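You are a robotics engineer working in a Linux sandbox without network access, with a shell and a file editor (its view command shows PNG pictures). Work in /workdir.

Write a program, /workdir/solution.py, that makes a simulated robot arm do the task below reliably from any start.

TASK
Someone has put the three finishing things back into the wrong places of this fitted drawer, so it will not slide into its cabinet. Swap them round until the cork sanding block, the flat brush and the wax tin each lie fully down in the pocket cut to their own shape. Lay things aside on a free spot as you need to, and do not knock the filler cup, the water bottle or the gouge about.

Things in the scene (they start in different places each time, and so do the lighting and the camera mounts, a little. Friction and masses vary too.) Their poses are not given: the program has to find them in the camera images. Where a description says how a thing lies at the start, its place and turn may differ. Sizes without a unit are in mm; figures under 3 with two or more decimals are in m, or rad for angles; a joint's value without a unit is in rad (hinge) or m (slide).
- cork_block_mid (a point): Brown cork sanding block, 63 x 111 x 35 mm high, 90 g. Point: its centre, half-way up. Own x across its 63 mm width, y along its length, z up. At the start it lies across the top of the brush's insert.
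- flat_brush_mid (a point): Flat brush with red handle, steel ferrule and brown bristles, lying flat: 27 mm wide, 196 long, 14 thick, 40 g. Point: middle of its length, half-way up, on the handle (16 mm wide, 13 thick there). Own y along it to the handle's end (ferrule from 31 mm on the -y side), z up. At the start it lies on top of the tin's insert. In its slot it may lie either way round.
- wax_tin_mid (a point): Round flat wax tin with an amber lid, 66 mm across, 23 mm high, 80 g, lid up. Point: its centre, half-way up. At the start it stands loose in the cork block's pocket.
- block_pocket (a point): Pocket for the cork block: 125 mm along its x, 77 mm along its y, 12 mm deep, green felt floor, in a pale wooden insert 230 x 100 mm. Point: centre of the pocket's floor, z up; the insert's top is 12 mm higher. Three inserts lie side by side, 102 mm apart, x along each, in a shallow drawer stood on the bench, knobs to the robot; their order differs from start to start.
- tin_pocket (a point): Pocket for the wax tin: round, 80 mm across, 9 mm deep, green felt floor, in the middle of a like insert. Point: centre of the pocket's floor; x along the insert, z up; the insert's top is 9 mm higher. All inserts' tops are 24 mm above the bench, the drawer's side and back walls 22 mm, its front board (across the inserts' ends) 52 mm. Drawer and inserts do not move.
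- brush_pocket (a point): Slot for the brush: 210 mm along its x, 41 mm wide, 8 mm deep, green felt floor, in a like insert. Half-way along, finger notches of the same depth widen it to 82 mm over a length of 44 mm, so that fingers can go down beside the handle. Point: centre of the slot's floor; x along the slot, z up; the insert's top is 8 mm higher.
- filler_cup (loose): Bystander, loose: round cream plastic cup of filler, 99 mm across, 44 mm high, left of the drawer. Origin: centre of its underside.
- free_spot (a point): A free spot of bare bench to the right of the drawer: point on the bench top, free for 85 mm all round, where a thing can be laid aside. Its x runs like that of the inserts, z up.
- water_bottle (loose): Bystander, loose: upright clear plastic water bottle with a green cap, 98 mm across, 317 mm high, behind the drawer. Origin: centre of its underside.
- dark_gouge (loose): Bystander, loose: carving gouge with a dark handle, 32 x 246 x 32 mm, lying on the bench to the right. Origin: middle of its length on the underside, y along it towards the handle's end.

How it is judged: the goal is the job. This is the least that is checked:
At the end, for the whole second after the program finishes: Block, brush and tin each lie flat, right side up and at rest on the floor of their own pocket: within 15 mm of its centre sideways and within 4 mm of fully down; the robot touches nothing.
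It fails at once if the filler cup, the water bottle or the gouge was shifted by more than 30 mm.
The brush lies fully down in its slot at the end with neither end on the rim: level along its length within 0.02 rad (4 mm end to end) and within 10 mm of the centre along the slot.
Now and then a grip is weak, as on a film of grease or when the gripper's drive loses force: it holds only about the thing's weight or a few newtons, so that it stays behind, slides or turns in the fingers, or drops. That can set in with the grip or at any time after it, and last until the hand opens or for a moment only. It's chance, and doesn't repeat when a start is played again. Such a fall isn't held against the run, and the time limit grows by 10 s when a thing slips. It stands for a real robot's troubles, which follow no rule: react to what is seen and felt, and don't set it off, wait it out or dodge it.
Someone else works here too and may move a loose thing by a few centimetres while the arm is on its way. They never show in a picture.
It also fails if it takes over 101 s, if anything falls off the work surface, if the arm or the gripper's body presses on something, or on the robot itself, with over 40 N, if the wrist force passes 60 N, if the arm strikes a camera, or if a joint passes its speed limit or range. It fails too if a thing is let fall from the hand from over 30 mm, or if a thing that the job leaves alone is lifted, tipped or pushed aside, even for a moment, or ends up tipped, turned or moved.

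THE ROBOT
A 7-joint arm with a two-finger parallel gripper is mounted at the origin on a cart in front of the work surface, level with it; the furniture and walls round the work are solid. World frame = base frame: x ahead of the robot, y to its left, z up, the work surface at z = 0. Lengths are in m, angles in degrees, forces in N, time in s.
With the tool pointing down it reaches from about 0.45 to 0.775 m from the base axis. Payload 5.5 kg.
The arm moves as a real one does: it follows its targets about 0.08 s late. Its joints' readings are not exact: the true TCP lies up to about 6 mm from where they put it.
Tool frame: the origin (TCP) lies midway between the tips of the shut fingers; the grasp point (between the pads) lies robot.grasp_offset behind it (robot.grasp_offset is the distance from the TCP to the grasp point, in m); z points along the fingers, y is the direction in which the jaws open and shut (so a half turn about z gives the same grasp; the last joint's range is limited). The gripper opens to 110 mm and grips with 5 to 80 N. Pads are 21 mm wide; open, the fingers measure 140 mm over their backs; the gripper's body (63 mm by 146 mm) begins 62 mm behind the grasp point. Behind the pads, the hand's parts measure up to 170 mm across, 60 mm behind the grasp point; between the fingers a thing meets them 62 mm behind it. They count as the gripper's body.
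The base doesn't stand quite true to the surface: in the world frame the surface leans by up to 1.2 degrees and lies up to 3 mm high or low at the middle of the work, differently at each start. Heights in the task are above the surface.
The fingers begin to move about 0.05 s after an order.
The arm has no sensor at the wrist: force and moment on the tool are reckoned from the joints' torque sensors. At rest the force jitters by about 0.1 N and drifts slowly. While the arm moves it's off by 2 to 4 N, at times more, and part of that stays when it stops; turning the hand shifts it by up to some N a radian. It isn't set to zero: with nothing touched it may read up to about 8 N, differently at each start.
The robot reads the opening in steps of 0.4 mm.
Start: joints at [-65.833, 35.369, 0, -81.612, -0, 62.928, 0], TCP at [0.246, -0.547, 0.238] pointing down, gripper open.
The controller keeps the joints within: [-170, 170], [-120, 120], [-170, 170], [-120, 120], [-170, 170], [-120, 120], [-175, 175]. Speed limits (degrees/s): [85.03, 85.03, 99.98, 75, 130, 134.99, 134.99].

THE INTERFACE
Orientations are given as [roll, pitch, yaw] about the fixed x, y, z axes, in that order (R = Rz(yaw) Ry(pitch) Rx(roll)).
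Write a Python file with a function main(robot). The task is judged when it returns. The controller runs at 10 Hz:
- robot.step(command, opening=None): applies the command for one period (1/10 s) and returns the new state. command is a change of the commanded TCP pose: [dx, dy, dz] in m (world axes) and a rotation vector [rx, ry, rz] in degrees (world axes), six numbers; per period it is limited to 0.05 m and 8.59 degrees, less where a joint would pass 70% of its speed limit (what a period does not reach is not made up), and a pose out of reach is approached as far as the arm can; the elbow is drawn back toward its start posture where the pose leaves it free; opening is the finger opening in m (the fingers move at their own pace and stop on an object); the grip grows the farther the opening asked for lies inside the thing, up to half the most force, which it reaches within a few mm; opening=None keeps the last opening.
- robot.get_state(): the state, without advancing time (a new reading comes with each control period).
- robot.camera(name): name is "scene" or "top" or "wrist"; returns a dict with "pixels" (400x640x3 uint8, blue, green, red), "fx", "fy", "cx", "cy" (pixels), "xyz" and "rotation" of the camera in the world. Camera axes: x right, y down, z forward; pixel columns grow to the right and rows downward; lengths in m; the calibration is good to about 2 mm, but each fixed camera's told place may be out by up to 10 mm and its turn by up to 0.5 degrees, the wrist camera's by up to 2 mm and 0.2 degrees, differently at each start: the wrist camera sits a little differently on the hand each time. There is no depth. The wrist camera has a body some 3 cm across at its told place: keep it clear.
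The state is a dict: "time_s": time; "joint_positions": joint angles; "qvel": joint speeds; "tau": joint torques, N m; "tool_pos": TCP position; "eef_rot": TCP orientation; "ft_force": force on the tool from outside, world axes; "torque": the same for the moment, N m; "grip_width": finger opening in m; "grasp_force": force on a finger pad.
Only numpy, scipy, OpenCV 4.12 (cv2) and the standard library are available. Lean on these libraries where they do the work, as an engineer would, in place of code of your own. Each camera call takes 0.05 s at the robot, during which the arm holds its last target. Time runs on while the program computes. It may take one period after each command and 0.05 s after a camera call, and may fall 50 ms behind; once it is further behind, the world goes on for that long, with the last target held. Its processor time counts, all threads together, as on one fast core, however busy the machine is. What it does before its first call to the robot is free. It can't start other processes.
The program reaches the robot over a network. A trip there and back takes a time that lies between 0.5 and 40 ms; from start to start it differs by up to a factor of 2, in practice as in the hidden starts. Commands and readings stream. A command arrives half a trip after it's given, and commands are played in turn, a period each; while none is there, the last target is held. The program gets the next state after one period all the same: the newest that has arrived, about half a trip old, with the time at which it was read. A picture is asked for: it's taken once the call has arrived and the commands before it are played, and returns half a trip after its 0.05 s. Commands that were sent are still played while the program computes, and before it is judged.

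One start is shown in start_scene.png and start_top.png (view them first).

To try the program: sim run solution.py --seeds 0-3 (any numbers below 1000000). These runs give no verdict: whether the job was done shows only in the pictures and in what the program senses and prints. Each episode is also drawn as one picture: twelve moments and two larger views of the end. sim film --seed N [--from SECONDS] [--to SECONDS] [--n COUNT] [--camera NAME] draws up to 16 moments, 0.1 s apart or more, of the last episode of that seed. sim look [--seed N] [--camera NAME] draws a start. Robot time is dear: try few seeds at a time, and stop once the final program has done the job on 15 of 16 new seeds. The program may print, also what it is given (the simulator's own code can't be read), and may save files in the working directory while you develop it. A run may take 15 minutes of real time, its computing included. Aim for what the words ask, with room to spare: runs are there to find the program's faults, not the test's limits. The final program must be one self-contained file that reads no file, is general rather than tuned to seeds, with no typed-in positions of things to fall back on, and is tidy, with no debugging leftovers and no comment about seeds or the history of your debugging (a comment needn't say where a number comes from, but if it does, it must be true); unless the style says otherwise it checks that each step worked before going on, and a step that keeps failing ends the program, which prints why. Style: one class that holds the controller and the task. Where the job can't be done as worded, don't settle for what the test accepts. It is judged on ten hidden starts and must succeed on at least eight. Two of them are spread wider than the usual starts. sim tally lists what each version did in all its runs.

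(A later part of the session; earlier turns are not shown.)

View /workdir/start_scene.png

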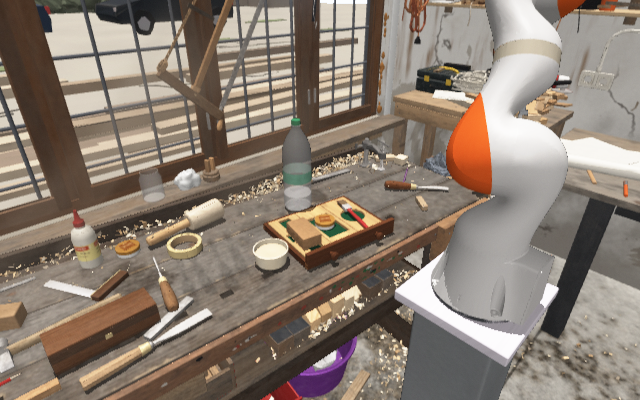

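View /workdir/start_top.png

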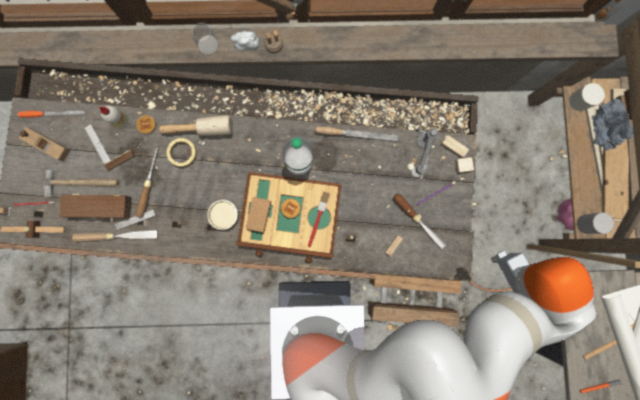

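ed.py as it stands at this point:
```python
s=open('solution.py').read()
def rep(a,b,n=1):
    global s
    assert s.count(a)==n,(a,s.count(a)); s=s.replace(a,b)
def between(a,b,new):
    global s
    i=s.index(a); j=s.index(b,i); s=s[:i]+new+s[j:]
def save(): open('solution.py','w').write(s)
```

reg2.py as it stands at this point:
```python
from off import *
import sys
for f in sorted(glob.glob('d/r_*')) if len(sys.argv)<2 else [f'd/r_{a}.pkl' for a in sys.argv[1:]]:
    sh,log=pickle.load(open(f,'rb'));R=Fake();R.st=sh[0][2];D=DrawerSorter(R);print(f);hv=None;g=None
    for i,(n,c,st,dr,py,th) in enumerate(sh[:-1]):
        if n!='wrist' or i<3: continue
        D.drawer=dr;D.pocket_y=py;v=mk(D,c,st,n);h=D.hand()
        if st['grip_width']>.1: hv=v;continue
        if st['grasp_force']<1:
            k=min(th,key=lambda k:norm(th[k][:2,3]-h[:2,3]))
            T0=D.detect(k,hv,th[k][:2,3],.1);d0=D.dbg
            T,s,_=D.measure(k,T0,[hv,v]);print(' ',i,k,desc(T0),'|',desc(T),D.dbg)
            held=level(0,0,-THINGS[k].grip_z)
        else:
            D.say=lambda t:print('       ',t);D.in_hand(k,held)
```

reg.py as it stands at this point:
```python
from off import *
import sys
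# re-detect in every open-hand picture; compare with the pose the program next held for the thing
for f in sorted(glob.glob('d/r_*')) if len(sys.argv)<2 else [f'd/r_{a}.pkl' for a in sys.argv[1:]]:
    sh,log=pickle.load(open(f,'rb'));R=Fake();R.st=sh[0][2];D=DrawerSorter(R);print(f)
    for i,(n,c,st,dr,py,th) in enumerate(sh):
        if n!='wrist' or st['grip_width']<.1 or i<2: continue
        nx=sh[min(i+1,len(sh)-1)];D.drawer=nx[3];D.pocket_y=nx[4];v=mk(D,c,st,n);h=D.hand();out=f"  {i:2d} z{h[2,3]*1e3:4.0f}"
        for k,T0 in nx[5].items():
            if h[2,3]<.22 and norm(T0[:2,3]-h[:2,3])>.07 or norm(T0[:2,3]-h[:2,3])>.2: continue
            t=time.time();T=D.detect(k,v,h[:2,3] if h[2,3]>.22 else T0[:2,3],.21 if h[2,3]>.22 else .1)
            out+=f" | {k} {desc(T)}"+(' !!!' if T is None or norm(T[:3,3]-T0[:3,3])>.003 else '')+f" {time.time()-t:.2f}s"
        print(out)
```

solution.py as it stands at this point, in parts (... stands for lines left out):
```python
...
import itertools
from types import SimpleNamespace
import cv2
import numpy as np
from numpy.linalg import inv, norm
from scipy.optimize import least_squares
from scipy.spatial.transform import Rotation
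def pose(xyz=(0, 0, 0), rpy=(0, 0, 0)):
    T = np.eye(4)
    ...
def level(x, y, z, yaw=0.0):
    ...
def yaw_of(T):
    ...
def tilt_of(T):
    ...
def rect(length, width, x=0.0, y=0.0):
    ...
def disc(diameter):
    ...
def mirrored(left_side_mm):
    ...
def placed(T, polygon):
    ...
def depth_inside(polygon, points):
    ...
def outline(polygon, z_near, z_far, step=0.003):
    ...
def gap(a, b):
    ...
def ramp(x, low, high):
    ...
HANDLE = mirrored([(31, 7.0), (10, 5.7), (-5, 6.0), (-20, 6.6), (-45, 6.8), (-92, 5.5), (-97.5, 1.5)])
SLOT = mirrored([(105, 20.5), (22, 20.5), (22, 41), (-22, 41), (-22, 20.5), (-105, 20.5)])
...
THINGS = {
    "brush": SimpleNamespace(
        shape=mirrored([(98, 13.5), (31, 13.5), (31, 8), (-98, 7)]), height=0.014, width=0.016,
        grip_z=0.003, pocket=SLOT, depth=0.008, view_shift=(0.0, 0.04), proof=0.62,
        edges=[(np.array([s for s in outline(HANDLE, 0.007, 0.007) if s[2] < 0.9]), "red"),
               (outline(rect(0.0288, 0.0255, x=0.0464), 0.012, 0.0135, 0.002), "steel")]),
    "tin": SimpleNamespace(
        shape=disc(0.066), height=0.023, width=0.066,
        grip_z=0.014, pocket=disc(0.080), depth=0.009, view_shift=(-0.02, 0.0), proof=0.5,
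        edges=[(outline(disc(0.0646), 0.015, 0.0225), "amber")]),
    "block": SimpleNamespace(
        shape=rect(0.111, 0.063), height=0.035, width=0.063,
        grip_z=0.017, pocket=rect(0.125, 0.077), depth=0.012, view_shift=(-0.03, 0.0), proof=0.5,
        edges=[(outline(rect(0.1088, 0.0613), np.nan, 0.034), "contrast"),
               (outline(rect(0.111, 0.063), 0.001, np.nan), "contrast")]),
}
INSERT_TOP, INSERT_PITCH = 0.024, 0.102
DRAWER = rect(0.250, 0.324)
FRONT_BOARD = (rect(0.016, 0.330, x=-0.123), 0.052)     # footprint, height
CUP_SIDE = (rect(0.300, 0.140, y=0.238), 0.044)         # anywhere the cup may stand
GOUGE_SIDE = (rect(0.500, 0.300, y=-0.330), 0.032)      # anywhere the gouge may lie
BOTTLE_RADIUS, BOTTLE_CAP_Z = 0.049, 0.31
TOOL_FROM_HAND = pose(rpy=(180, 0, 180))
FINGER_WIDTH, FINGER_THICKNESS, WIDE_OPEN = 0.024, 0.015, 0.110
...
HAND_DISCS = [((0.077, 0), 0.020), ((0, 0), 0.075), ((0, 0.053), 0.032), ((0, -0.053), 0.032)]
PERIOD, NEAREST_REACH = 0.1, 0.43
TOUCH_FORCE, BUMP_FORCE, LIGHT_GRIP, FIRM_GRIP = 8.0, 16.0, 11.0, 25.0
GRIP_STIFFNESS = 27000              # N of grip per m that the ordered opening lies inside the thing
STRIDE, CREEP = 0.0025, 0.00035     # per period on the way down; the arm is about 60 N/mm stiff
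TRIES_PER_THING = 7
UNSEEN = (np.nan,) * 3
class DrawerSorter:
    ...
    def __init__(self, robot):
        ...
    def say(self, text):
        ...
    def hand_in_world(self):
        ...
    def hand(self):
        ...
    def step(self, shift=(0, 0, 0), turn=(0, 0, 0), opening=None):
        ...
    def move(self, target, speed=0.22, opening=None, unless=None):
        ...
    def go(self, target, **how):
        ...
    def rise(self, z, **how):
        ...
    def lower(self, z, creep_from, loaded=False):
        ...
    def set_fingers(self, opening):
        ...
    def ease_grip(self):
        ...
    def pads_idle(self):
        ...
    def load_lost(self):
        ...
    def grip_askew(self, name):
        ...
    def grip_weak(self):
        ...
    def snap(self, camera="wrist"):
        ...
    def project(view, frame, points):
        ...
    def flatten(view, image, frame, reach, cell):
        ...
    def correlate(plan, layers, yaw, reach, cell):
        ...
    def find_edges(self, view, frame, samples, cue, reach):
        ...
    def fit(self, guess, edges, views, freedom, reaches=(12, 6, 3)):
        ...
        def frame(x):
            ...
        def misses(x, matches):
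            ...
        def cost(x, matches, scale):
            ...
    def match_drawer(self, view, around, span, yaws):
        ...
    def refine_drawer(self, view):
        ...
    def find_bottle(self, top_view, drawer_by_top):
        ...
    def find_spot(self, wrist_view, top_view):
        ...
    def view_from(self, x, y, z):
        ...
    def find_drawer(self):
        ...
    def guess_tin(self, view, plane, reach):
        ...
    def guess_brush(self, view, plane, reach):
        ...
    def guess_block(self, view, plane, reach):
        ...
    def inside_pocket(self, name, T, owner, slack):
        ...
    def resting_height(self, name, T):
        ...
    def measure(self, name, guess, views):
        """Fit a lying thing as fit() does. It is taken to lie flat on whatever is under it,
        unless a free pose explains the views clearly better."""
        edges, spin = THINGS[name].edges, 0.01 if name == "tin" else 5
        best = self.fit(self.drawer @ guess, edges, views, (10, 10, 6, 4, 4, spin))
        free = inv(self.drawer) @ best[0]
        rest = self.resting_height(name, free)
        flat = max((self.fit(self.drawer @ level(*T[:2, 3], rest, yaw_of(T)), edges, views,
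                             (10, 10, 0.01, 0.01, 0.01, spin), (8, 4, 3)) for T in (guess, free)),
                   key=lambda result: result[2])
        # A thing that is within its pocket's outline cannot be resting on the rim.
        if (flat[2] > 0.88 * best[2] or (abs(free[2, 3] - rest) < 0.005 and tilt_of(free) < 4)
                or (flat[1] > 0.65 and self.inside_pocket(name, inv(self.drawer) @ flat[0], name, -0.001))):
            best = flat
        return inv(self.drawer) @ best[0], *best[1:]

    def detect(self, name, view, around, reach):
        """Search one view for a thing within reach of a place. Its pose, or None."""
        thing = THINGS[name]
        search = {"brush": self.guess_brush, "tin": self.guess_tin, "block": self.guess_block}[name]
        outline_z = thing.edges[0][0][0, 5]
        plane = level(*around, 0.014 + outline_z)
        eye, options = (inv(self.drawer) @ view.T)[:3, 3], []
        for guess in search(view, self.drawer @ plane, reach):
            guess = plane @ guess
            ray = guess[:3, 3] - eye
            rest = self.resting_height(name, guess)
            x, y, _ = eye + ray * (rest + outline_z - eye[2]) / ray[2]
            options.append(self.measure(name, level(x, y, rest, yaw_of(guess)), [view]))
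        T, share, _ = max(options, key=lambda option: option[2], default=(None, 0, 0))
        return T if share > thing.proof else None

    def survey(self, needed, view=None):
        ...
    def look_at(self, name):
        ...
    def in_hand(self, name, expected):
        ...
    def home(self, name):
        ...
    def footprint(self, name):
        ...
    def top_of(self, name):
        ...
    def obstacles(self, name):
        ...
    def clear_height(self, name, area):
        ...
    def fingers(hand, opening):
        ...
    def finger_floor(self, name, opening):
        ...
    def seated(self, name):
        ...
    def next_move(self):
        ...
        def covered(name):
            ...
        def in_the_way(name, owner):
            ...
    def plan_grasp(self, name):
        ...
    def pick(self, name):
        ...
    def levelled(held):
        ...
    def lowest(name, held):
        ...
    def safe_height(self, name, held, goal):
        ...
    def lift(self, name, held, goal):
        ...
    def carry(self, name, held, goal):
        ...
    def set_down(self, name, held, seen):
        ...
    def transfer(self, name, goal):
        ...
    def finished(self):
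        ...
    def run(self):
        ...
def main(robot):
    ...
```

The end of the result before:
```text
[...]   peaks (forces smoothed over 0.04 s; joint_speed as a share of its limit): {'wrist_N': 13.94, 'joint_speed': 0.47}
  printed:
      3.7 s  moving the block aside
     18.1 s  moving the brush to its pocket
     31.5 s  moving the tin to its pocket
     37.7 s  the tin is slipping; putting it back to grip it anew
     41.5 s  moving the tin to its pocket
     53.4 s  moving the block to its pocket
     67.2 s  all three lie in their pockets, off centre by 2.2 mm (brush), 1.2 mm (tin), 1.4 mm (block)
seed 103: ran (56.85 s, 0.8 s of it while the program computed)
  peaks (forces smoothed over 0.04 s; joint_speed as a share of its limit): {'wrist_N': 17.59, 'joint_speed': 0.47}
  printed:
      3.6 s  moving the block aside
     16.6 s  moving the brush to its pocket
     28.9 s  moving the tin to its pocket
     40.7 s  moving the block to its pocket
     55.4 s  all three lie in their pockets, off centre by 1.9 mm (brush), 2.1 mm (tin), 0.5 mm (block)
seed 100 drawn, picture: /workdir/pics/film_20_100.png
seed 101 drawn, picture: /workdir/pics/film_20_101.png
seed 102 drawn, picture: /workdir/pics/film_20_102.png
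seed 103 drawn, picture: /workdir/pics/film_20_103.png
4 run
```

```bash
cd /workdir; sim run solution.py --seeds 104-109; cat > ends.py <<'E'
import cv2,glob,sys,numpy as np
ims=[]
for s in range(int(sys.argv[1]),int(sys.argv[2])+1):
    f=sorted(glob.glob(f'pics/film_*_{s}.png'))[-1];im=cv2.imread(f)[675:]
    im=np.hstack([im[:,:600],im[130:330,720:1060].repeat(1,0) if 0 else cv2.resize(im[100:360,730:1077],(600,450))]);im=cv2.resize(im,None,fx=.8,fy=.8,interpolation=cv2.INTER_AREA)
    cv2.putText(im,str(s),(100,20),0,.7,(255,255,255),2);ims.append(im)
if len(ims)%2: ims.append(ims[0]*0)
cv2.imwrite('m.png',np.vstack([np.hstack(ims[k:k+2]) for k in range(0,len(ims),2)]))
E
python3 ends.py 100 109
```

View /workdir/m.png

```text
seed 104: ran (58.38 s, 0.83 s of it while the program computed)
  peaks (forces smoothed over 0.04 s; joint_speed as a share of its limit): {'wrist_N': 20.14, 'joint_speed': 0.54}
  printed:
      3.4 s  moving the block aside
     16.9 s  moving the brush to its pocket
     29.9 s  moving the tin to its pocket
     43.4 s  moving the block to its pocket
     56.9 s  all three lie in their pockets, off centre by 1.9 mm (brush), 1.5 mm (tin), 1.2 mm (block)
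seed 105: ran (56.63 s, 0.78 s of it while the program computed)
  peaks (forces smoothed over 0.04 s; joint_speed as a share of its limit): {'wrist_N': 18.95, 'joint_speed': 0.46}
  printed:
      3.7 s  moving the block aside
     16.5 s  moving the brush to its pocket
     28.7 s  moving the tin to its pocket
     40.5 s  moving the block to its pocket
     55.2 s  all three lie in their pockets, off centre by 2.0 mm (brush), 2.6 mm (tin), 1.7 mm (block)
seed 106: ran (67.15 s, 1.15 s of it while the program computed)
  peaks (forces smoothed over 0.04 s; joint_speed as a share of its limit): {'wrist_N': 18.19, 'joint_speed': 0.47}
  printed:
      3.4 s  moving the block aside
     17.3 s  moving the brush to its pocket
     30.9 s  moving the tin to its pocket
     42.3 s  moving the block to its pocket
     47.2 s  the block is slipping; putting it back to grip it anew
     51.4 s  moving the block to its pocket
     65.7 s  all three lie in their pockets, off centre by 2.8 mm (brush), 2.0 mm (tin), 1.4 mm (block)
seed 107: ran (66.24 s, 1.12 s of it while the program computed)
  peaks (forces smoothed over 0.04 s; joint_speed as a share of its limit): {'wrist_N': 19.59, 'joint_speed': 0.48}
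  printed:
      3.4 s  moving the block aside
      8.6 s  the block is slipping; putting it back to grip it anew
     12.7 s  moving the block aside
     25.6 s  moving the brush to its pocket
     38.0 s  moving the tin to its pocket
     50.2 s  moving the block to its pocket
     64.8 s  all three lie in their pockets, off centre by 0.6 mm (brush), 1.1 mm (tin), 1.0 mm (block)
seed 108: ran (91.7 s, 1.67 s of it while the program computed)
  peaks (forces smoothed over 0.04 s; joint_speed as a share of its limit): {'wrist_N': 17.99, 'joint_speed': 0.5}
  printed:
      3.4 s  moving the block aside
     16.2 s  moving the brush to its pocket
     22.2 s  the brush is slipping; putting it back to grip it anew
     26.6 s  moving the brush to its pocket
     39.8 s  moving the tin to its pocket
     46.1 s  the tin is slipping; putting it back to grip it anew
     50.0 s  moving the tin to its pocket
     62.5 s  moving the block to its pocket
     68.3 s  the block is slipping; putting it back to grip it anew
     75.1 s  moving the block to its pocket
     90.2 s  all three lie in their pockets, off centre by 0.6 mm (brush), 0.9 mm (tin), 1.0 mm (block)
seed 109: ran (65.09 s, 0.75 s of it while the program computed)
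  peaks (forces smoothed over 0.04 s; joint_speed as a share of its limit): {'wrist_N': 18.92, 'joint_speed': 0.48}
  printed:
      3.7 s  moving the block aside
     16.5 s  moving the brush to its pocket
     29.9 s  moving the tin to its pocket
     41.8 s  moving the block to its pocket
     63.6 s  all three lie in their pockets, off centre by 3.3 mm (brush), 3.4 mm (tin), 2.0 mm (block)
seed 104 drawn, picture: /workdir/pics/film_26_104.png
seed 105 drawn, picture: /workdir/pics/film_26_105.png
seed 106 drawn, picture: /workdir/pics/film_26_106.png
seed 107 drawn, picture: /workdir/pics/film_26_107.png
seed 108 drawn, picture: /workdir/pics/film_26_108.png
seed 109 drawn, picture: /workdir/pics/film_26_109.png
6 run
```

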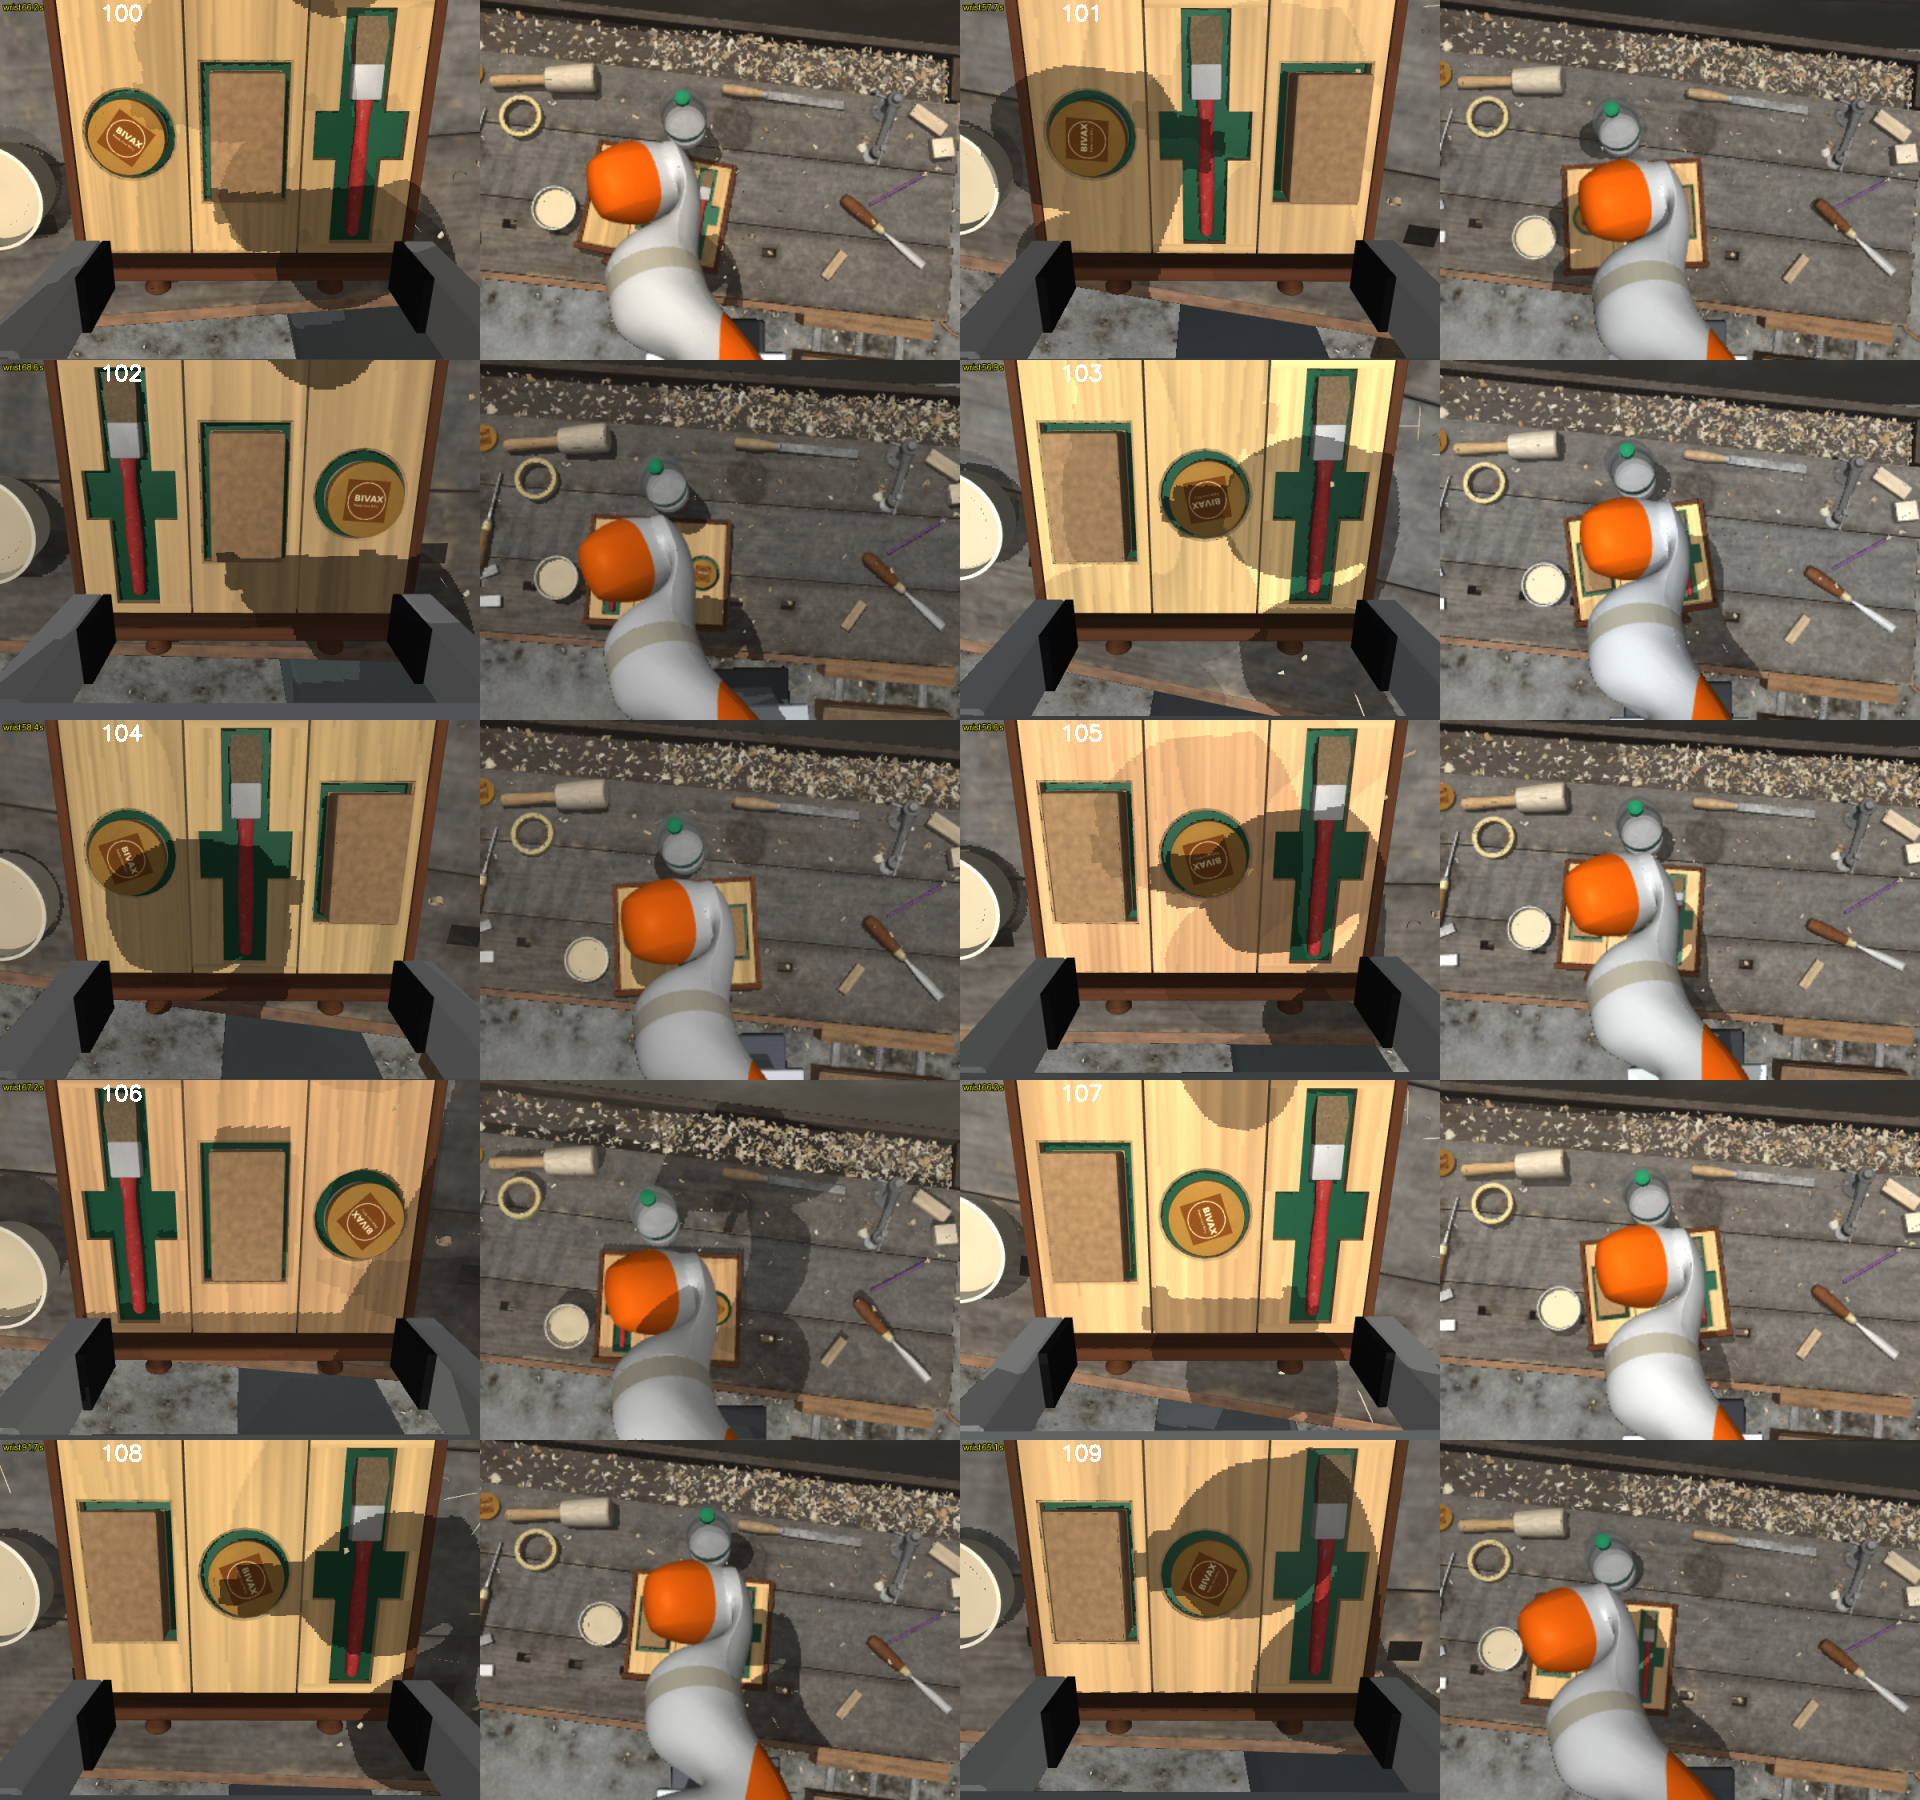

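```bash
cd /workdir; cat >> wrap.py <<'E'
_ih=DrawerSorter.in_hand
def _ih2(s,n,e):
    r=_ih(s,n,e)
    s.say('DBG in hand '+('None' if r is None else f"{(r[:3,3]-e[:3,3])*1e3} tilt {tilt_of(inv(e)@r):.1f}")+f" f {s.state['grasp_force']:.0f}");return r
DrawerSorter.in_hand=_ih2
_me=DrawerSorter.measure
def _me2(s,n,g,v):
    r=_me(s,n,g,v)
    if len(v)>1 or n=='block': s.say(f"DBG measure{len(v)} {n} {r[0][:3,3]*1e3} tilt {tilt_of(r[0]):.1f} share {r[1]:.2f}")
    return r
DrawerSorter.measure=_me2
E
cat solution.py wrap.py > dev.py; sim film --seed 108 --from 20.8 --to 22.3 --n 8 --camera wrist; sim run dev.py --seeds 108-109
```

```text
picture: /workdir/pics/part_1_108.png
seed 108: ran (58.28 s, 0.92 s of it while the program computed)
  peaks (forces smoothed over 0.04 s; joint_speed as a share of its limit): {'wrist_N': 16.42, 'joint_speed': 0.5}
  printed:
      3.4 s  DBG measure1 block [ 10. -98.  24.] tilt 0.0 share 0.90
      3.4 s  moving the block aside
      4.8 s  DBG measure1 block [ 10.8 -98.1  24. ] tilt 0.0 share 0.96
      6.7 s  DBG measure2 block [ 10.7 -97.8  24. ] tilt 0.0 share 0.85
      9.0 s  DBG in hand [-0.6 -0.6 -2.7] tilt 0.1 f 40
     10.6 s  DBG in hand [-0.7 -0.5 -2.6] tilt 0.2 f 40
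     16.3 s  DBG measure1 block [   0.2 -248.9    0. ] tilt 0.0 share 0.93
     16.3 s  moving the brush to its pocket
     19.6 s  DBG measure2 brush [-14.2   8.5  24. ] tilt 0.0 share 0.91
     22.8 s  DBG in hand [ 0.9 -0.5 -3. ] tilt 3.8 f 40
     24.1 s  DBG in hand [ 0.  -0.5 -2.6] tilt 1.2 f 40
     29.8 s  moving the tin to its pocket
     32.8 s  DBG measure2 tin [  6.1 105.1  12. ] tilt 0.0 share 0.90
     36.5 s  DBG in hand [ 0.  -0.3 -0.5] tilt 0.7 f 40
     37.6 s  DBG in hand [ 0.1 -0.3 -0.7] tilt 0.4 f 40
     42.1 s  moving the block to its pocket
     43.4 s  DBG measure1 block [   0.2 -248.9   -0. ] tilt 0.0 share 0.95
     45.3 s  DBG measure2 block [   0.7 -248.6   -0. ] tilt 0.0 share 0.74
     47.9 s  DBG in hand [-0.7 -0.5 -2.2] tilt 1.5 f 40
     51.1 s  DBG in hand [-0.6 -0.4 -2. ] tilt 1.0 f 40
     55.6 s  DBG measure1 block [  0.1 101.1  12. ] tilt 0.0 share 0.96
     56.8 s  DBG measure1 block [  0.8 101.5  12. ] tilt 0.0 share 0.96
     56.8 s  all three lie in their pockets, off centre by 1.5 mm (brush), 0.9 mm (tin), 0.9 mm (block)
    rec 80332
seed 109: ran (67.4 s, 1.0 s of it while the program computed)
  peaks (forces smoothed over 0.04 s; joint_speed as a share of its limit): {'wrist_N': 17.58, 'joint_speed': 0.48}
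  printed:
      3.7 s  DBG measure1 block [ -18.6 -102.    24. ] tilt 0.0 share 0.89
      3.7 s  moving the block aside
      5.1 s  DBG measure1 block [ -17.8 -102.6   24. ] tilt 0.0 share 0.96
      6.9 s  DBG measure2 block [ -18.1 -102.5   24. ] tilt 0.0 share 0.72
      9.2 s  DBG in hand [-0.2 -0.9  1.9] tilt 0.4 f 40
     10.8 s  DBG in hand [-1.1 -2.3 -2.1] tilt 1.0 f 40
     16.5 s  DBG measure1 block [   0.2 -251.3   -0. ] tilt 0.0 share 0.94
     16.5 s  moving the brush to its pocket
     19.9 s  DBG measure2 brush [-13.6   3.7  24. ] tilt 0.0 share 0.91
     22.5 s  the brush is slipping; putting it back to grip it anew
     26.3 s  DBG measure1 block [  -1.5 -251.6    0. ] tilt 0.0 share 0.94
     26.3 s  moving the brush to its pocket
     29.4 s  DBG measure2 brush [-11.9   1.1  24. ] tilt 0.0 share 0.90
     32.5 s  DBG in hand [-0.2 -2.6 -2.9] tilt 0.5 f 40
     33.6 s  DBG in hand [-0.3 -2.6 -2.8] tilt 0.2 f 40
     39.4 s  moving the tin to its pocket
     42.4 s  DBG measure2 tin [-21.7 100.2  12. ] tilt 0.0 share 0.89
     45.6 s  DBG in hand [-0.1 -2.3 -0.4] tilt 0.2 f 40
     46.8 s  DBG in hand [-0.2 -2.4 -0.5] tilt 0.4 f 40
     51.3 s  moving the block to its pocket
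     52.7 s  DBG measure1 block [   0.9 -251.4   -0. ] tilt 0.0 share 0.96
     54.5 s  DBG measure2 block [   0.7 -251.1    0. ] tilt 0.0 share 0.57
     57.1 s  DBG in hand [-1.1 -2.3 -2.7] tilt 1.3 f 40
     60.3 s  DBG in hand [-0.9 -2.3 -2.9] tilt 1.4 f 40
     64.8 s  DBG measure1 block [-0.1 99.3 12. ] tilt 0.0 share 0.94
     65.9 s  DBG measure1 block [ -1. 100.  12.] tilt 0.0 share 0.93
     65.9 s  all three lie in their pockets, off centre by 2.9 mm (brush), 3.4 mm (tin), 2.2 mm (block)
    rec 76929
seed 108 drawn, picture: /workdir/pics/film_28_108.png
seed 109 drawn, picture: /workdir/pics/film_28_109.png
2 run
```

```bash
cd /workdir; python3 - <<'E'
from ed import *
between("        # A thing that is within its","    def detect(",'''        # A thing that is within its pocket's outline cannot be resting on the rim.
        lies_flat = (flat[2] > 0.88 * best[2] or (abs(free[2, 3] - rest) < 0.005 and tilt_of(free) < 7)
                     or (flat[1] > 0.65 and self.inside_pocket(name, inv(self.drawer) @ flat[0], name, -0.001)))
        return inv(self.drawer) @ flat[0] if lies_flat else free, max(flat[1], best[1]), max(flat[2], best[2])

''')
rep('''        lies_flat = (flat[2] > 0.88 * best[2] or (abs(free[2, 3] - rest) < 0.005 and tilt_of(free) < 7)
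                     or (flat[1] > 0.65 and self.inside_pocket(name, inv(self.drawer) @ flat[0], name, -0.001)))
        return inv(self.drawer) @ flat[0] if lies_flat else free, max(flat[1], best[1]), max(flat[2], best[2])
''','''        lies_flat = (flat_amount > 0.88 * amount or (abs(free[2, 3] - rest) < 0.005 and tilt_of(free) < 7)
                     or (flat_share > 0.65 and self.inside_pocket(name, flat, name, -0.001)))
        return flat if lies_flat else free, max(share, flat_share), max(amount, flat_amount)
''')
between("        best = self.fit(self.drawer @ guess","        # A thing that is within its",'''        free, share, amount = self.fit(self.drawer @ guess, edges, views, (10, 10, 6, 4, 4, spin))
        free = inv(self.drawer) @ free
        rest = self.resting_height(name, free)
        flat, flat_share, flat_amount = max(
            (self.fit(self.drawer @ level(*T[:2, 3], rest, yaw_of(T)), edges, views,
                      (10, 10, 0.01, 0.01, 0.01, spin), (8, 4, 3)) for T in (guess, free)),
            key=lambda result: result[2])
        flat = inv(self.drawer) @ flat
''')
save()
E
sed -i 's/;d0=D.dbg//; s/,D.dbg)/,round(s,2))/; s/D.say=lambda t:print.*/pass/' reg2.py; OMP_NUM_THREADS=1 python3 reg2.py | cut -c1-150; OMP_NUM_THREADS=1 python3 reg.py | grep -E '!!!|pkl'|cut -c1-220; sed -n '/def find_edges/,/def survey/p' solution.py
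```

```text
d/r_13989.pkl
  5 block [ 13.4 100.4  24. ] y4.5 t0.0 | [ 13.2 100.5  24. ] y4.4 t0.0 0.92
  11 brush [  1.2 -93.5  24. ] y-3.5 t0.0 | [  1.3 -93.9  24. ] y-3.7 t0.0 0.96
  17 tin [-10.2   2.   12. ] y0.0 t0.0 | [-9.5  2.4 12. ] y0.0 t0.0 0.96
  23 block [   1.2 -248.9   -0. ] y0.1 t0.0 | [   1.2 -248.9   -0. ] y0.2 t0.0 0.94
d/r_33117.pkl
  5 block [  6.5 103.3  24. ] y-6.5 t0.0 | [  6.3 103.3  24. ] y-6.5 t0.0 0.93
  11 brush [12.2 -3.9 24. ] y8.9 t0.0 | [12.4 -3.9 24. ] y8.8 t0.0 0.96
  17 tin [   5.1 -102.2   12. ] y0.0 t0.0 | [   5.7 -101.9   12. ] y0.0 t0.0 0.97
  22 tin [   5.  -102.8   12. ] y-0.0 t0.0 | [   5.6 -102.6   12. ] y-0.0 t0.0 0.97
  28 block [  -3.8 -250.7   -0. ] y0.1 t0.0 | [  -3.8 -250.5   -0. ] y0.1 t0.0 0.93
d/r_4074.pkl
  5 block [-25.9  99.5  24. ] y-0.5 t0.0 | [-25.9  99.8  24. ] y-0.5 t0.0 0.77
  11 brush [   1.7 -100.6   24. ] y4.5 t0.0 | [   2.2 -100.6   24. ] y4.5 t0.0 0.91
  17 tin [ 6.1 -0.6 12. ] y0.0 t0.0 | [ 7.1 -0.1 12. ] y0.0 t0.0 0.93
  23 block [ -52.7 -250.8   -0. ] y-0.0 t0.0 | [ -52.3 -250.5   -0. ] y0.2 t0.0 0.91
d/r_55009.pkl
  5 block [  8.  100.9  24. ] y-2.2 t0.0 | [  7.9 101.4  24. ] y-2.1 t0.0 0.88
  12 block [ -1.7 -74.6  24. ] y0.5 t0.0 | [  0.3 -77.5  30.9] y0.9 t7.3 0.89
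  18 brush [  -0.7 -104.2   24. ] y2.8 t0.0 | [  -0.5 -104.2   24. ] y2.8 t0.0 0.92
  23 brush [   0.  -105.3   24. ] y2.8 t0.0 | [   0.2 -105.1   24. ] y2.8 t0.0 0.93
  28 brush [-0.5 97.2 16. ] y6.1 t0.0 | [-0.8 97.7 16. ] y6.4 t0.0 0.89
  34 tin [22.  -0.1 12. ] y0.0 t0.0 | [22.6  0.5 12. ] y0.0 t0.0 0.91
  40 block [   3.4 -251.5   -0. ] y0.2 t0.0 | [   3.6 -251.1   -0. ] y0.2 t0.0 0.9
d/r_55603.pkl
  5 block [   2.3 -104.2   24. ] y-5.9 t0.0 | [   2.3 -104.    24. ] y-6.0 t0.0 0.93
  12 brush [-12.7 104.2  24. ] y2.4 t0.0 | [-12.9 104.5  24. ] y2.6 t0.0 0.94
  19 tin [-5.5  3.4 12. ] y-0.0 t0.0 | [-5.   3.5 12. ] y0.0 t0.0 0.97
  26 block [   1.4 -251.4   -0. ] y0.1 t0.0 | [   1.5 -251.3   -0. ] y0.1 t0.0 0.94
d/r_63571.pkl
  5 block [-14.4  -2.8  24. ] y-3.0 t0.0 | [-14.5  -2.5  24. ] y-3.0 t0.0 0.92
  13 brush [ -1.9 -92.3  24. ] y4.8 t0.0 | [ -1.6 -92.3  24. ] y4.7 t0.0 0.94
  19 tin [ 2.6 99.6 12. ] y0.0 t0.0 | [ 3.4 99.9 12. ] y0.0 t0.0 0.97
  25 block [   1.2 -249.7    0. ] y0.1 t0.0 | [   1.3 -249.3   -0. ] y0.2 t0.0 0.94
  31 block [  0.7 102.5  12. ] y-0.3 t0.0 | [  0.7 102.6  12. ] y-0.3 t0.0 0.97
d/r_66270.pkl
  5 block [21.2 -3.3 24. ] y2.4 t0.0 | [21.2 -3.1 24. ] y2.5 t0.0 0.94
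  11 brush [ 12.  -98.1  24. ] y-0.2 t0.0 | [ 12.2 -98.2  24. ] y-0.2 t0.0 0.96
  17 tin [ -0.1 101.6  12. ] y0.0 t0.0 | [  0.9 102.   12. ] y-0.0 t0.0 0.96
  23 block [   4.3 -250.9   -0. ] y0.1 t0.0 | [   4.8 -250.6   -0. ] y0.3 t0.0 0.93
d/r_76929.pkl
  5 block [ -17.8 -102.6   24. ] y0.4 t0.0 | [ -18.1 -102.5   24. ] y0.3 t0.0 0.75
  11 brush [-13.9   3.4  24. ] y8.6 t0.0 | [-13.6   3.7  24. ] y8.7 t0.0 0.92
  16 brush [-12.1   0.7  24. ] y8.7 t0.0 | [-11.9   1.1  24. ] y8.8 t0.0 0.91
  22 tin [-22.   99.6  12. ] y0.0 t0.0 | [-21.7 100.2  12. ] y0.0 t0.0 0.92
  28 block [   0.9 -251.4   -0. ] y-0.2 t0.0 | [   0.8 -250.9    0. ] y-0.2 t0.0 0.79
d/r_80332.pkl
  5 block [ 10.8 -98.1  24. ] y1.4 t0.0 | [ 10.7 -97.8  24. ] y1.3 t0.0 0.87
  11 brush [-14.3   8.4  24. ] y5.4 t0.0 | [-14.2   8.5  24. ] y5.4 t0.0 0.92
  17 tin [  5.9 104.7  12. ] y0.0 t0.0 | [  6.2 105.1  12. ] y0.0 t0.0 0.93
  23 block [   0.2 -248.8   -0. ] y-0.1 t0.0 | [   0.8 -248.6   -0. ] y-0.1 t0.0 0.93
d/r_97207.pkl
  5 block [ 9.1  1.1 24. ] y-6.2 t0.0 | [ 9.   1.4 24. ] y-6.2 t0.0 0.84
  11 brush [  2.7 102.   24. ] y9.8 t0.0 | [  2.6 102.9  24. ] y10.3 t0.0 0.92
  17 tin [-23.  -99.4  12. ] y0.0 t0.0 | [-22.2 -98.8  12. ] y0.0 t0.0 0.9
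  22 tin [-24.6 -95.6  12. ] y-0.0 t0.0 | [-23.8 -95.   12. ] y0.0 t0.0 0.91
  28 tin [ 1.6 92.1 24. ] y-0.0 t0.0 | [ 0.3 89.8 18. ] y-0.0 t8.4 0.93
  34 block [   1.2 -251.1   -0. ] y0.2 t0.0 | [   1.6 -250.7   -0. ] y0.2 t0.0 0.89
d/r_13989.pkl
   8 z 160 | block [  -0.4 -249.3   -0. ] y0.3 t0.0 !!! 0.08s
d/r_33117.pkl
  32 z 230 | brush [  1.7 100.9  16. ] y0.1 t0.0 0.06s | tin [-0.1 -0.5 15. ] y-0.0 t0.0 0.02s | block [  -5.9 -102.4   12. ] y-0.1 t0.0 !!! 0.20s
  33 z 187 | block [  -4.6 -102.8   12. ] y-0.1 t0.0 !!! 0.08s
d/r_4074.pkl
d/r_55009.pkl
   8 z 184 | brush None !!! 0.05s | block [  0.3 -79.2  30.3] y0.7 t10.6 0.08s
   9 z 260 | brush None !!! 0.05s | tin [21.  -0.8 12. ] y0.0 t0.0 0.02s | block [  1.2 -66.9  39.2] y-0.3 t11.1 0.19s
  10 z 199 | brush None !!! 0.05s | block [ -1.7 -74.6  24. ] y0.5 t0.0 0.10s
d/r_55603.pkl
d/r_63571.pkl
  28 z 172 | block [  0.7 102.6  12. ] y-0.3 t0.0 !!! 0.08s
  29 z 178 | block [  0.7 102.5  12. ] y-0.3 t0.0 !!! 0.08s
d/r_66270.pkl
d/r_76929.pkl
d/r_80332.pkl
d/r_97207.pkl
    def find_edges(self, view, frame, samples, cue, reach):
        """Search across a projected outline for the cue's edge. Returns the model points, the
        search directions and the pixels found, and the number of samples that were in sight."""
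        near = (((inv(frame) @ view.T)[:2, 3] - samples[:, :2]) * samples[:, 2:4]).sum(1) > 0
        points = np.c_[samples[:, :2], np.where(near, samples[:, 4], samples[:, 5])]
        tangents = np.cross([0, 0, 0.001], np.c_[samples[:, 2:4], np.zeros(len(samples))])
        shows = np.isfinite(points[:, 2])
        if not shows.any():
            return np.zeros((0, 3)), np.zeros((0, 2)), np.zeros((0, 2)), 0
        points, tangents = points[shows], tangents[shows]
        pixels = self.project(view, frame, points)
        along = self.project(view, frame, points + tangents) - pixels
        across = np.c_[-along[:, 1], along[:, 0]] / norm(along, axis=1)[:, None]
        offsets = np.arange(-reach - 1, reach + 1.1, 0.5)
        rays = np.float32(pixels[:, None] + offsets[:, None] * across[:, None])
        profile = cv2.remap(view.cues[cue], rays, None, cv2.INTER_LINEAR, borderValue=UNSEEN)
        in_sight = np.isfinite(profile).reshape(len(rays), -1).all(1)
        fall = np.nan_to_num(profile[:, :-2] - profile[:, 2:])
        if cue == "contrast":   # a change of any kind counts, if there is cork's tan just inside it
            inside = np.float32(rays[:, 1:-1] - 3 * across[:, None])
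            fall = norm(fall, axis=2) * (cv2.remap(view.cues["tan"], inside, None, cv2.INTER_NEAREST) > 0)
        fall = np.maximum(fall, 0)
        inner, offsets = fall[:, 1:-1], offsets[2:-2]
        peaks = np.where((inner >= fall[:, :-2]) & (inner >= fall[:, 2:]) & (inner > 0.15), inner, 0)
        best = offsets[(np.minimum(peaks, 0.4) * (1 - 0.5 * abs(offsets) / reach)).argmax(1)]
        weight = inner * (abs(offsets - best[:, None]) < 1.1) + 1e-9
        found = pixels + across * ((weight * offsets).sum(1) / weight.sum(1))[:, None]
        ok = in_sight & peaks.any(1)
        return points[ok], across[ok], found[ok], in_sight.sum()

    def fit(self, guess, edges, views, freedom, reaches=(12, 6, 3)):
        """Fit a world pose to outlines in some views. freedom: how far the guess may be out, in
        mm along and degrees about its axes. Returns the pose, the share of the outline in sight
        that was confirmed in the worst view, and the amount confirmed in all."""
        spread = np.r_[freedom, 0.5]    # the last unknown is the edges' common bias in pixels

        def frame(x):
            change = np.eye(4)
            change[:3, :3], change[:3, 3] = cv2.Rodrigues(np.radians(x[3:6]))[0], x[:3] / 1000
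            return guess @ change

        def misses(x, matches):
            T = frame(x)
            return [((self.project(view, T, points) - found) * across).sum(1) + x[6]
                    for view, points, across, found, _ in matches]

        def cost(x, matches, scale):
            miss = np.concatenate(misses(x, matches)) / scale
            return np.r_[np.sign(miss) * np.sqrt(np.log1p(miss ** 2)), x / spread]

        x = np.zeros(7)
        for reach in reaches:
            matches = [(view, *self.find_edges(view, frame(x), samples, cue, reach))
                       for view in views for samples, cue in edges]
            x = least_squares(cost, x, method="lm", max_nfev=80, ftol=1e-4,
                              args=(matches, max(reach / 4, 1))).x
        confirmed = np.reshape([np.exp(-(m / 2) ** 2).sum() for m in misses(x, matches)], (len(views), -1))
        in_sight = np.reshape([m[-1] for m in matches], (len(views), -1))
        enough = 0.3 * len(edges[0][0])
        return frame(x), (confirmed.sum(1) / np.maximum(in_sight.sum(1), enough)).min(), confirmed.sum()

    # ---------------------------------------------------------------- the drawer and its surroundings

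    def match_drawer(self, view, around, span, yaws):
        """Rough world pose of the drawer, and the order of its pockets, from wood and felt."""
        reach, cell = 0.24, 0.004
        wood, felt = (self.flatten(view, cue, around @ level(0, 0, 0.02), reach + span, cell)
                      for cue in (ramp(view.cues["colourful"], 0.18, 0.32), view.cues["felt"]))
        options = []
        for yaw in yaws:
            body = self.correlate(wood, [(DRAWER * 1.14, -0.3), (DRAWER, 0.3)], yaw, reach, cell)
            for order in itertools.permutations(THINGS):
                rows = dict(zip(order, (INSERT_PITCH, 0, -INSERT_PITCH)))
                layers = [(DRAWER, -1)] + [(THINGS[n].pocket + [0, y], 1) for n, y in rows.items()]
                _, score, _, at = cv2.minMaxLoc(body + self.correlate(felt, layers, yaw, reach, cell))
                options.append((score, around @ level(*(np.array(at) * cell - span), 0, yaw), rows))
        return max(options, key=lambda option: option[0])[1:]

    def refine_drawer(self, view):
        """Refit the drawer to the felt's borders in the newest views; the share confirmed."""
        self.drawer_views = self.drawer_views[-4:] + [view]
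        borders = np.vstack([outline(t.pocket + [0, self.pocket_y[n]], INSERT_TOP - 0.002,
                                     INSERT_TOP - t.depth, 0.005) for n, t in THINGS.items()])
        self.drawer, share, _ = self.fit(self.drawer, [(borders, "felt")], self.drawer_views,
                                      (10, 10, 5, 1, 1, 3), (8, 4, 3))
        return share

    def find_bottle(self, top_view, drawer_by_top):
        """Follow the bottle by its green cap, whenever the arm does not hide that."""
        reach, cell, behind = 0.16, 0.004, 0.22
        plan = self.flatten(top_view, top_view.cues["felt"],
                            drawer_by_top @ level(behind, 0, BOTTLE_CAP_Z), reach + 0.04, cell)
        match = self.correlate(plan, [(disc(0.06), -0.7), (disc(0.034), 1)], 0, 0.04, cell)
        match[:, :round((reach - 0.07) / cell)] = 0     # no nearer than the drawer's back wall allows
        _, score, _, at = cv2.minMaxLoc(match)
        if score > 30:
            self.bottle = np.array(at) * cell - reach + [behind, 0]

    def find_spot(self, wrist_view, top_view):
        """A roomy, reachable place of bare bench close to the drawer's right side. Whatever is more
        colourful or much brighter than the bench counts as lying on it."""
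        reach, cell, centre = 0.24, 0.003, (0, -0.26)
        axis = np.arange(round(2 * reach / cell) + 1) * cell - reach
        x, y = np.meshgrid(axis + centre[0], axis + centre[1])
        beside = y < DRAWER[:, 1].min()
        clutter = np.zeros(x.shape, np.uint8)
        for view, drawer in ((top_view, self.drawer_by_top), (wrist_view, self.drawer)):
            colour, shade = (self.flatten(view, view.cues[cue], drawer @ level(*centre, 0.005), reach, cell)
                             for cue in ("colourful", "shade"))
            bright = max(np.nanpercentile(shade[beside], 85) + 1.5, np.nanpercentile(shade[~beside], 85) - 1)
            seen = np.isfinite(colour)
            clutter[seen] = ((colour > np.nanmedian(colour[beside]) + 0.17) | (shade > bright))[seen]
        clutter = cv2.morphologyEx(clutter, cv2.MORPH_OPEN, np.ones((4, 4)))    # shavings do not count
        room = cv2.distanceTransform(np.uint8((clutter == 0) & beside), cv2.DIST_L2, 5) * cell
        radius = norm(placed(self.drawer, np.dstack([x, y])), axis=2)
        room *= (x > -0.12) & (x < 0.08) & (y > -0.36)     # farther back, the way there would pass the bottle
        room *= (radius > NEAREST_REACH + 0.01) & (radius < 0.74)
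        best = np.unravel_index((np.minimum(room, 0.085) - 0.15 * np.hypot(x, y)).argmax(), room.shape)
        if room[best] < 0.055:
            raise RuntimeError("there is no free spot beside the drawer")
        return level(x[best], y[best], 0)

    def view_from(self, x, y, z):
        """Picture with the open hand at about that place, clear of the bottle and the base."""
        self.rise(0.085)
        if abs(y - self.bottle[1]) < 0.18:
            x = min(x, self.bottle[0] - BOTTLE_RADIUS - 0.115)
        target = level(x, y, z)
        target[0, 3] += max(0, NEAREST_REACH - norm((self.drawer @ target)[:2, 3]))
        self.go(target, speed=0.27, opening=WIDE_OPEN)
        return self.snap()

    def find_drawer(self):
        top_view = self.snap("top")
        self.drawer, _ = self.match_drawer(top_view, level(0.56, 0.05, 0), 0.34, range(-32, 33, 4))
        self.drawer_by_top = self.drawer.copy()
        self.find_bottle(top_view, self.drawer_by_top)
        if self.bottle is None:
            raise RuntimeError("the bottle is not to be seen behind the drawer")
        bench_view = self.view_from(0.0, -0.22, 0.26)
        main_view = self.view_from(0.0, 0.0, 0.26)
        self.drawer, self.pocket_y = self.match_drawer(main_view, self.drawer, 0.048, range(-6, 7, 2))
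        self.refine_drawer(main_view)
        if self.refine_drawer(bench_view) < 0.25:
            raise RuntimeError("the drawer's pockets are not to be seen")
        self.spot = self.find_spot(bench_view, top_view)
        return main_view

    # ---------------------------------------------------------------- finding the things

    def guess_tin(self, view, plane, reach):
        cell, margin = 0.002, 0.044
        plan = self.flatten(view, view.cues["amber"], plane, reach + margin, cell)
        match = self.correlate(plan, [(disc(0.084), -1), (disc(0.066), 1)], 0, margin, cell)
        return [level(*(np.array(cv2.minMaxLoc(match)[3]) * cell - reach), 0)]

    def guess_brush(self, view, plane, reach):
        """Two guesses, as the ferrule may be at either end of the red handle."""
        cell, reach = 0.001, reach + 0.1
        red = np.uint8(self.flatten(view, view.cues["red"], plane, reach, cell) > 0.5)
        count, labels, stats, _ = cv2.connectedComponentsWithStats(
            cv2.morphologyEx(red, cv2.MORPH_OPEN, np.ones((5, 5))))
        if count < 2:
            return []
        points = np.argwhere(labels == 1 + stats[1:, cv2.CC_STAT_AREA].argmax())[:, ::-1] * cell - reach
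        for _ in range(2):      # gather the pieces into which glare or a finger may cut the handle
            line = cv2.fitLine(np.float32(points), cv2.DIST_L2, 0, 0.001, 0.001).ravel()
            points = np.argwhere(labels > 0)[:, ::-1] * cell - reach
            along, across = ((points - line[2:]) @ axis for axis in (line[:2], (-line[1], line[0])))
            points = points[(abs(along) < 0.1) & (abs(across) < 0.012)]
        return [level(*(line[2:] + axis * (((points - line[2:]) @ axis).max() - HANDLE[0, 0])), 0,
                      np.degrees(np.arctan2(axis[1], axis[0]))) for axis in (line[:2], -line[:2])]

    def guess_block(self, view, plane, reach):
        """Cork has nearly the inserts' colour. It is told by four straight edges round a tan area
        that is mottled, where the wood's grain runs smoothly up the picture."""
        cell, reach = 0.002, reach + 0.03
        shade, contrast = (cv2.GaussianBlur(view.cues[cue], (0, 0), 1.2) for cue in ("shade", "contrast"))
        mottle = np.uint8(np.clip(np.nan_to_num(abs(cv2.Sobel(shade, -1, 0, 1))) * 1000, 0, 255))
        cork = view.cues["tan"] * np.float32(ramp(cv2.medianBlur(mottle, 15), 40.0, 120.0) + 1) / 2
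        (long, wide), options = (27, 15), []    # half the top face, in cells
        for yaw in range(-90, 90, 3):
            frame = plane @ level(0, 0, 0, yaw)
            plan = self.flatten(view, contrast, frame, reach, cell)
            dx, dy = (np.nan_to_num(cv2.transform(abs(cv2.Sobel(plan, -1, *order)), np.ones((1, 3))))
                      for order in ((1, 0), (0, 1)))
            ends = cv2.blur(ramp(dx - 2 * dy, 0.3, 1.5), (1, 2 * wide - 3))
            sides = cv2.blur(ramp(dy - 2 * dx, 0.3, 1.5), (2 * long - 3, 1))
            inside = cv2.blur(np.nan_to_num(self.flatten(view, cork, frame, reach, cell)),
                              (2 * long - 1, 2 * wide - 1))
            borders = (np.roll(ends, long, 1) + np.roll(ends, -long, 1)
                       + np.roll(sides, wide, 0) + np.roll(sides, -wide, 0))
            _, score, _, at = cv2.minMaxLoc(borders + 6 * inside)
            options.append((score, level(0, 0, 0, yaw) @ level(*(np.array(at) * cell - reach), 0)))
        return [max(options, key=lambda option: option[0])[1]]

    def inside_pocket(self, name, T, owner, slack):
        pocket = THINGS[owner].pocket + [0, self.pocket_y[owner]]
        return depth_inside(pocket, placed(T, THINGS[name].shape)).min() > -slack

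    def resting_height(self, name, T):
        """The height at which a thing would lie flat at this place."""
        if name in self.handled:    # it may have been dropped on one of the others
            for other in set(THINGS) - set(self.handled[self.handled.index(name):]):
                if depth_inside(self.footprint(other), T[None, :2, 3])[0] > 0:
                    return self.top_of(other)
        for owner, thing in THINGS.items():
            if self.inside_pocket(name, T, owner, 0.003):
                return INSERT_TOP - thing.depth
        return INSERT_TOP if depth_inside(DRAWER, T[None, :2, 3])[0] > 0 else 0.0

    def measure(self, name, guess, views):
        """Fit a lying thing as fit() does. It is taken to lie flat on whatever is under it,
        unless a free pose explains the views clearly better."""
        edges, spin = THINGS[name].edges, 0.01 if name == "tin" else 5
        free, share, amount = self.fit(self.drawer @ guess, edges, views, (10, 10, 6, 4, 4, spin))
        free = inv(self.drawer) @ free
        rest = self.resting_height(name, free)
        flat, flat_share, flat_amount = max(
            (self.fit(self.drawer @ level(*T[:2, 3], rest, yaw_of(T)), edges, views,
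                      (10, 10, 0.01, 0.01, 0.01, spin), (8, 4, 3)) for T in (guess, free)),
            key=lambda result: result[2])
        flat = inv(self.drawer) @ flat
        # A thing that is within its pocket's outline cannot be resting on the rim.
        lies_flat = (flat_amount > 0.88 * amount or (abs(free[2, 3] - rest) < 0.005 and tilt_of(free) < 7)
                     or (flat_share > 0.65 and self.inside_pocket(name, flat, name, -0.001)))
        return flat if lies_flat else free, max(share, flat_share), max(amount, flat_amount)

    def detect(self, name, view, around, reach):
        """Search one view for a thing within reach of a place. Its pose, or None."""
        thing = THINGS[name]
        search = {"brush": self.guess_brush, "tin": self.guess_tin, "block": self.guess_block}[name]
        outline_z = thing.edges[0][0][0, 5]
        plane = level(*around, 0.014 + outline_z)
        eye, options = (inv(self.drawer) @ view.T)[:3, 3], []
        for guess in search(view, self.drawer @ plane, reach):
            guess = plane @ guess
            ray = guess[:3, 3] - eye
            rest = self.resting_height(name, guess)
            x, y, _ = eye + ray * (rest + outline_z - eye[2]) / ray[2]
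            options.append(self.measure(name, level(x, y, rest, yaw_of(guess)), [view]))
        T, share, _ = max(options, key=lambda option: option[2], default=(None, 0, 0))
        return T if share > thing.proof else None

    def survey(self, needed, view=None):
```

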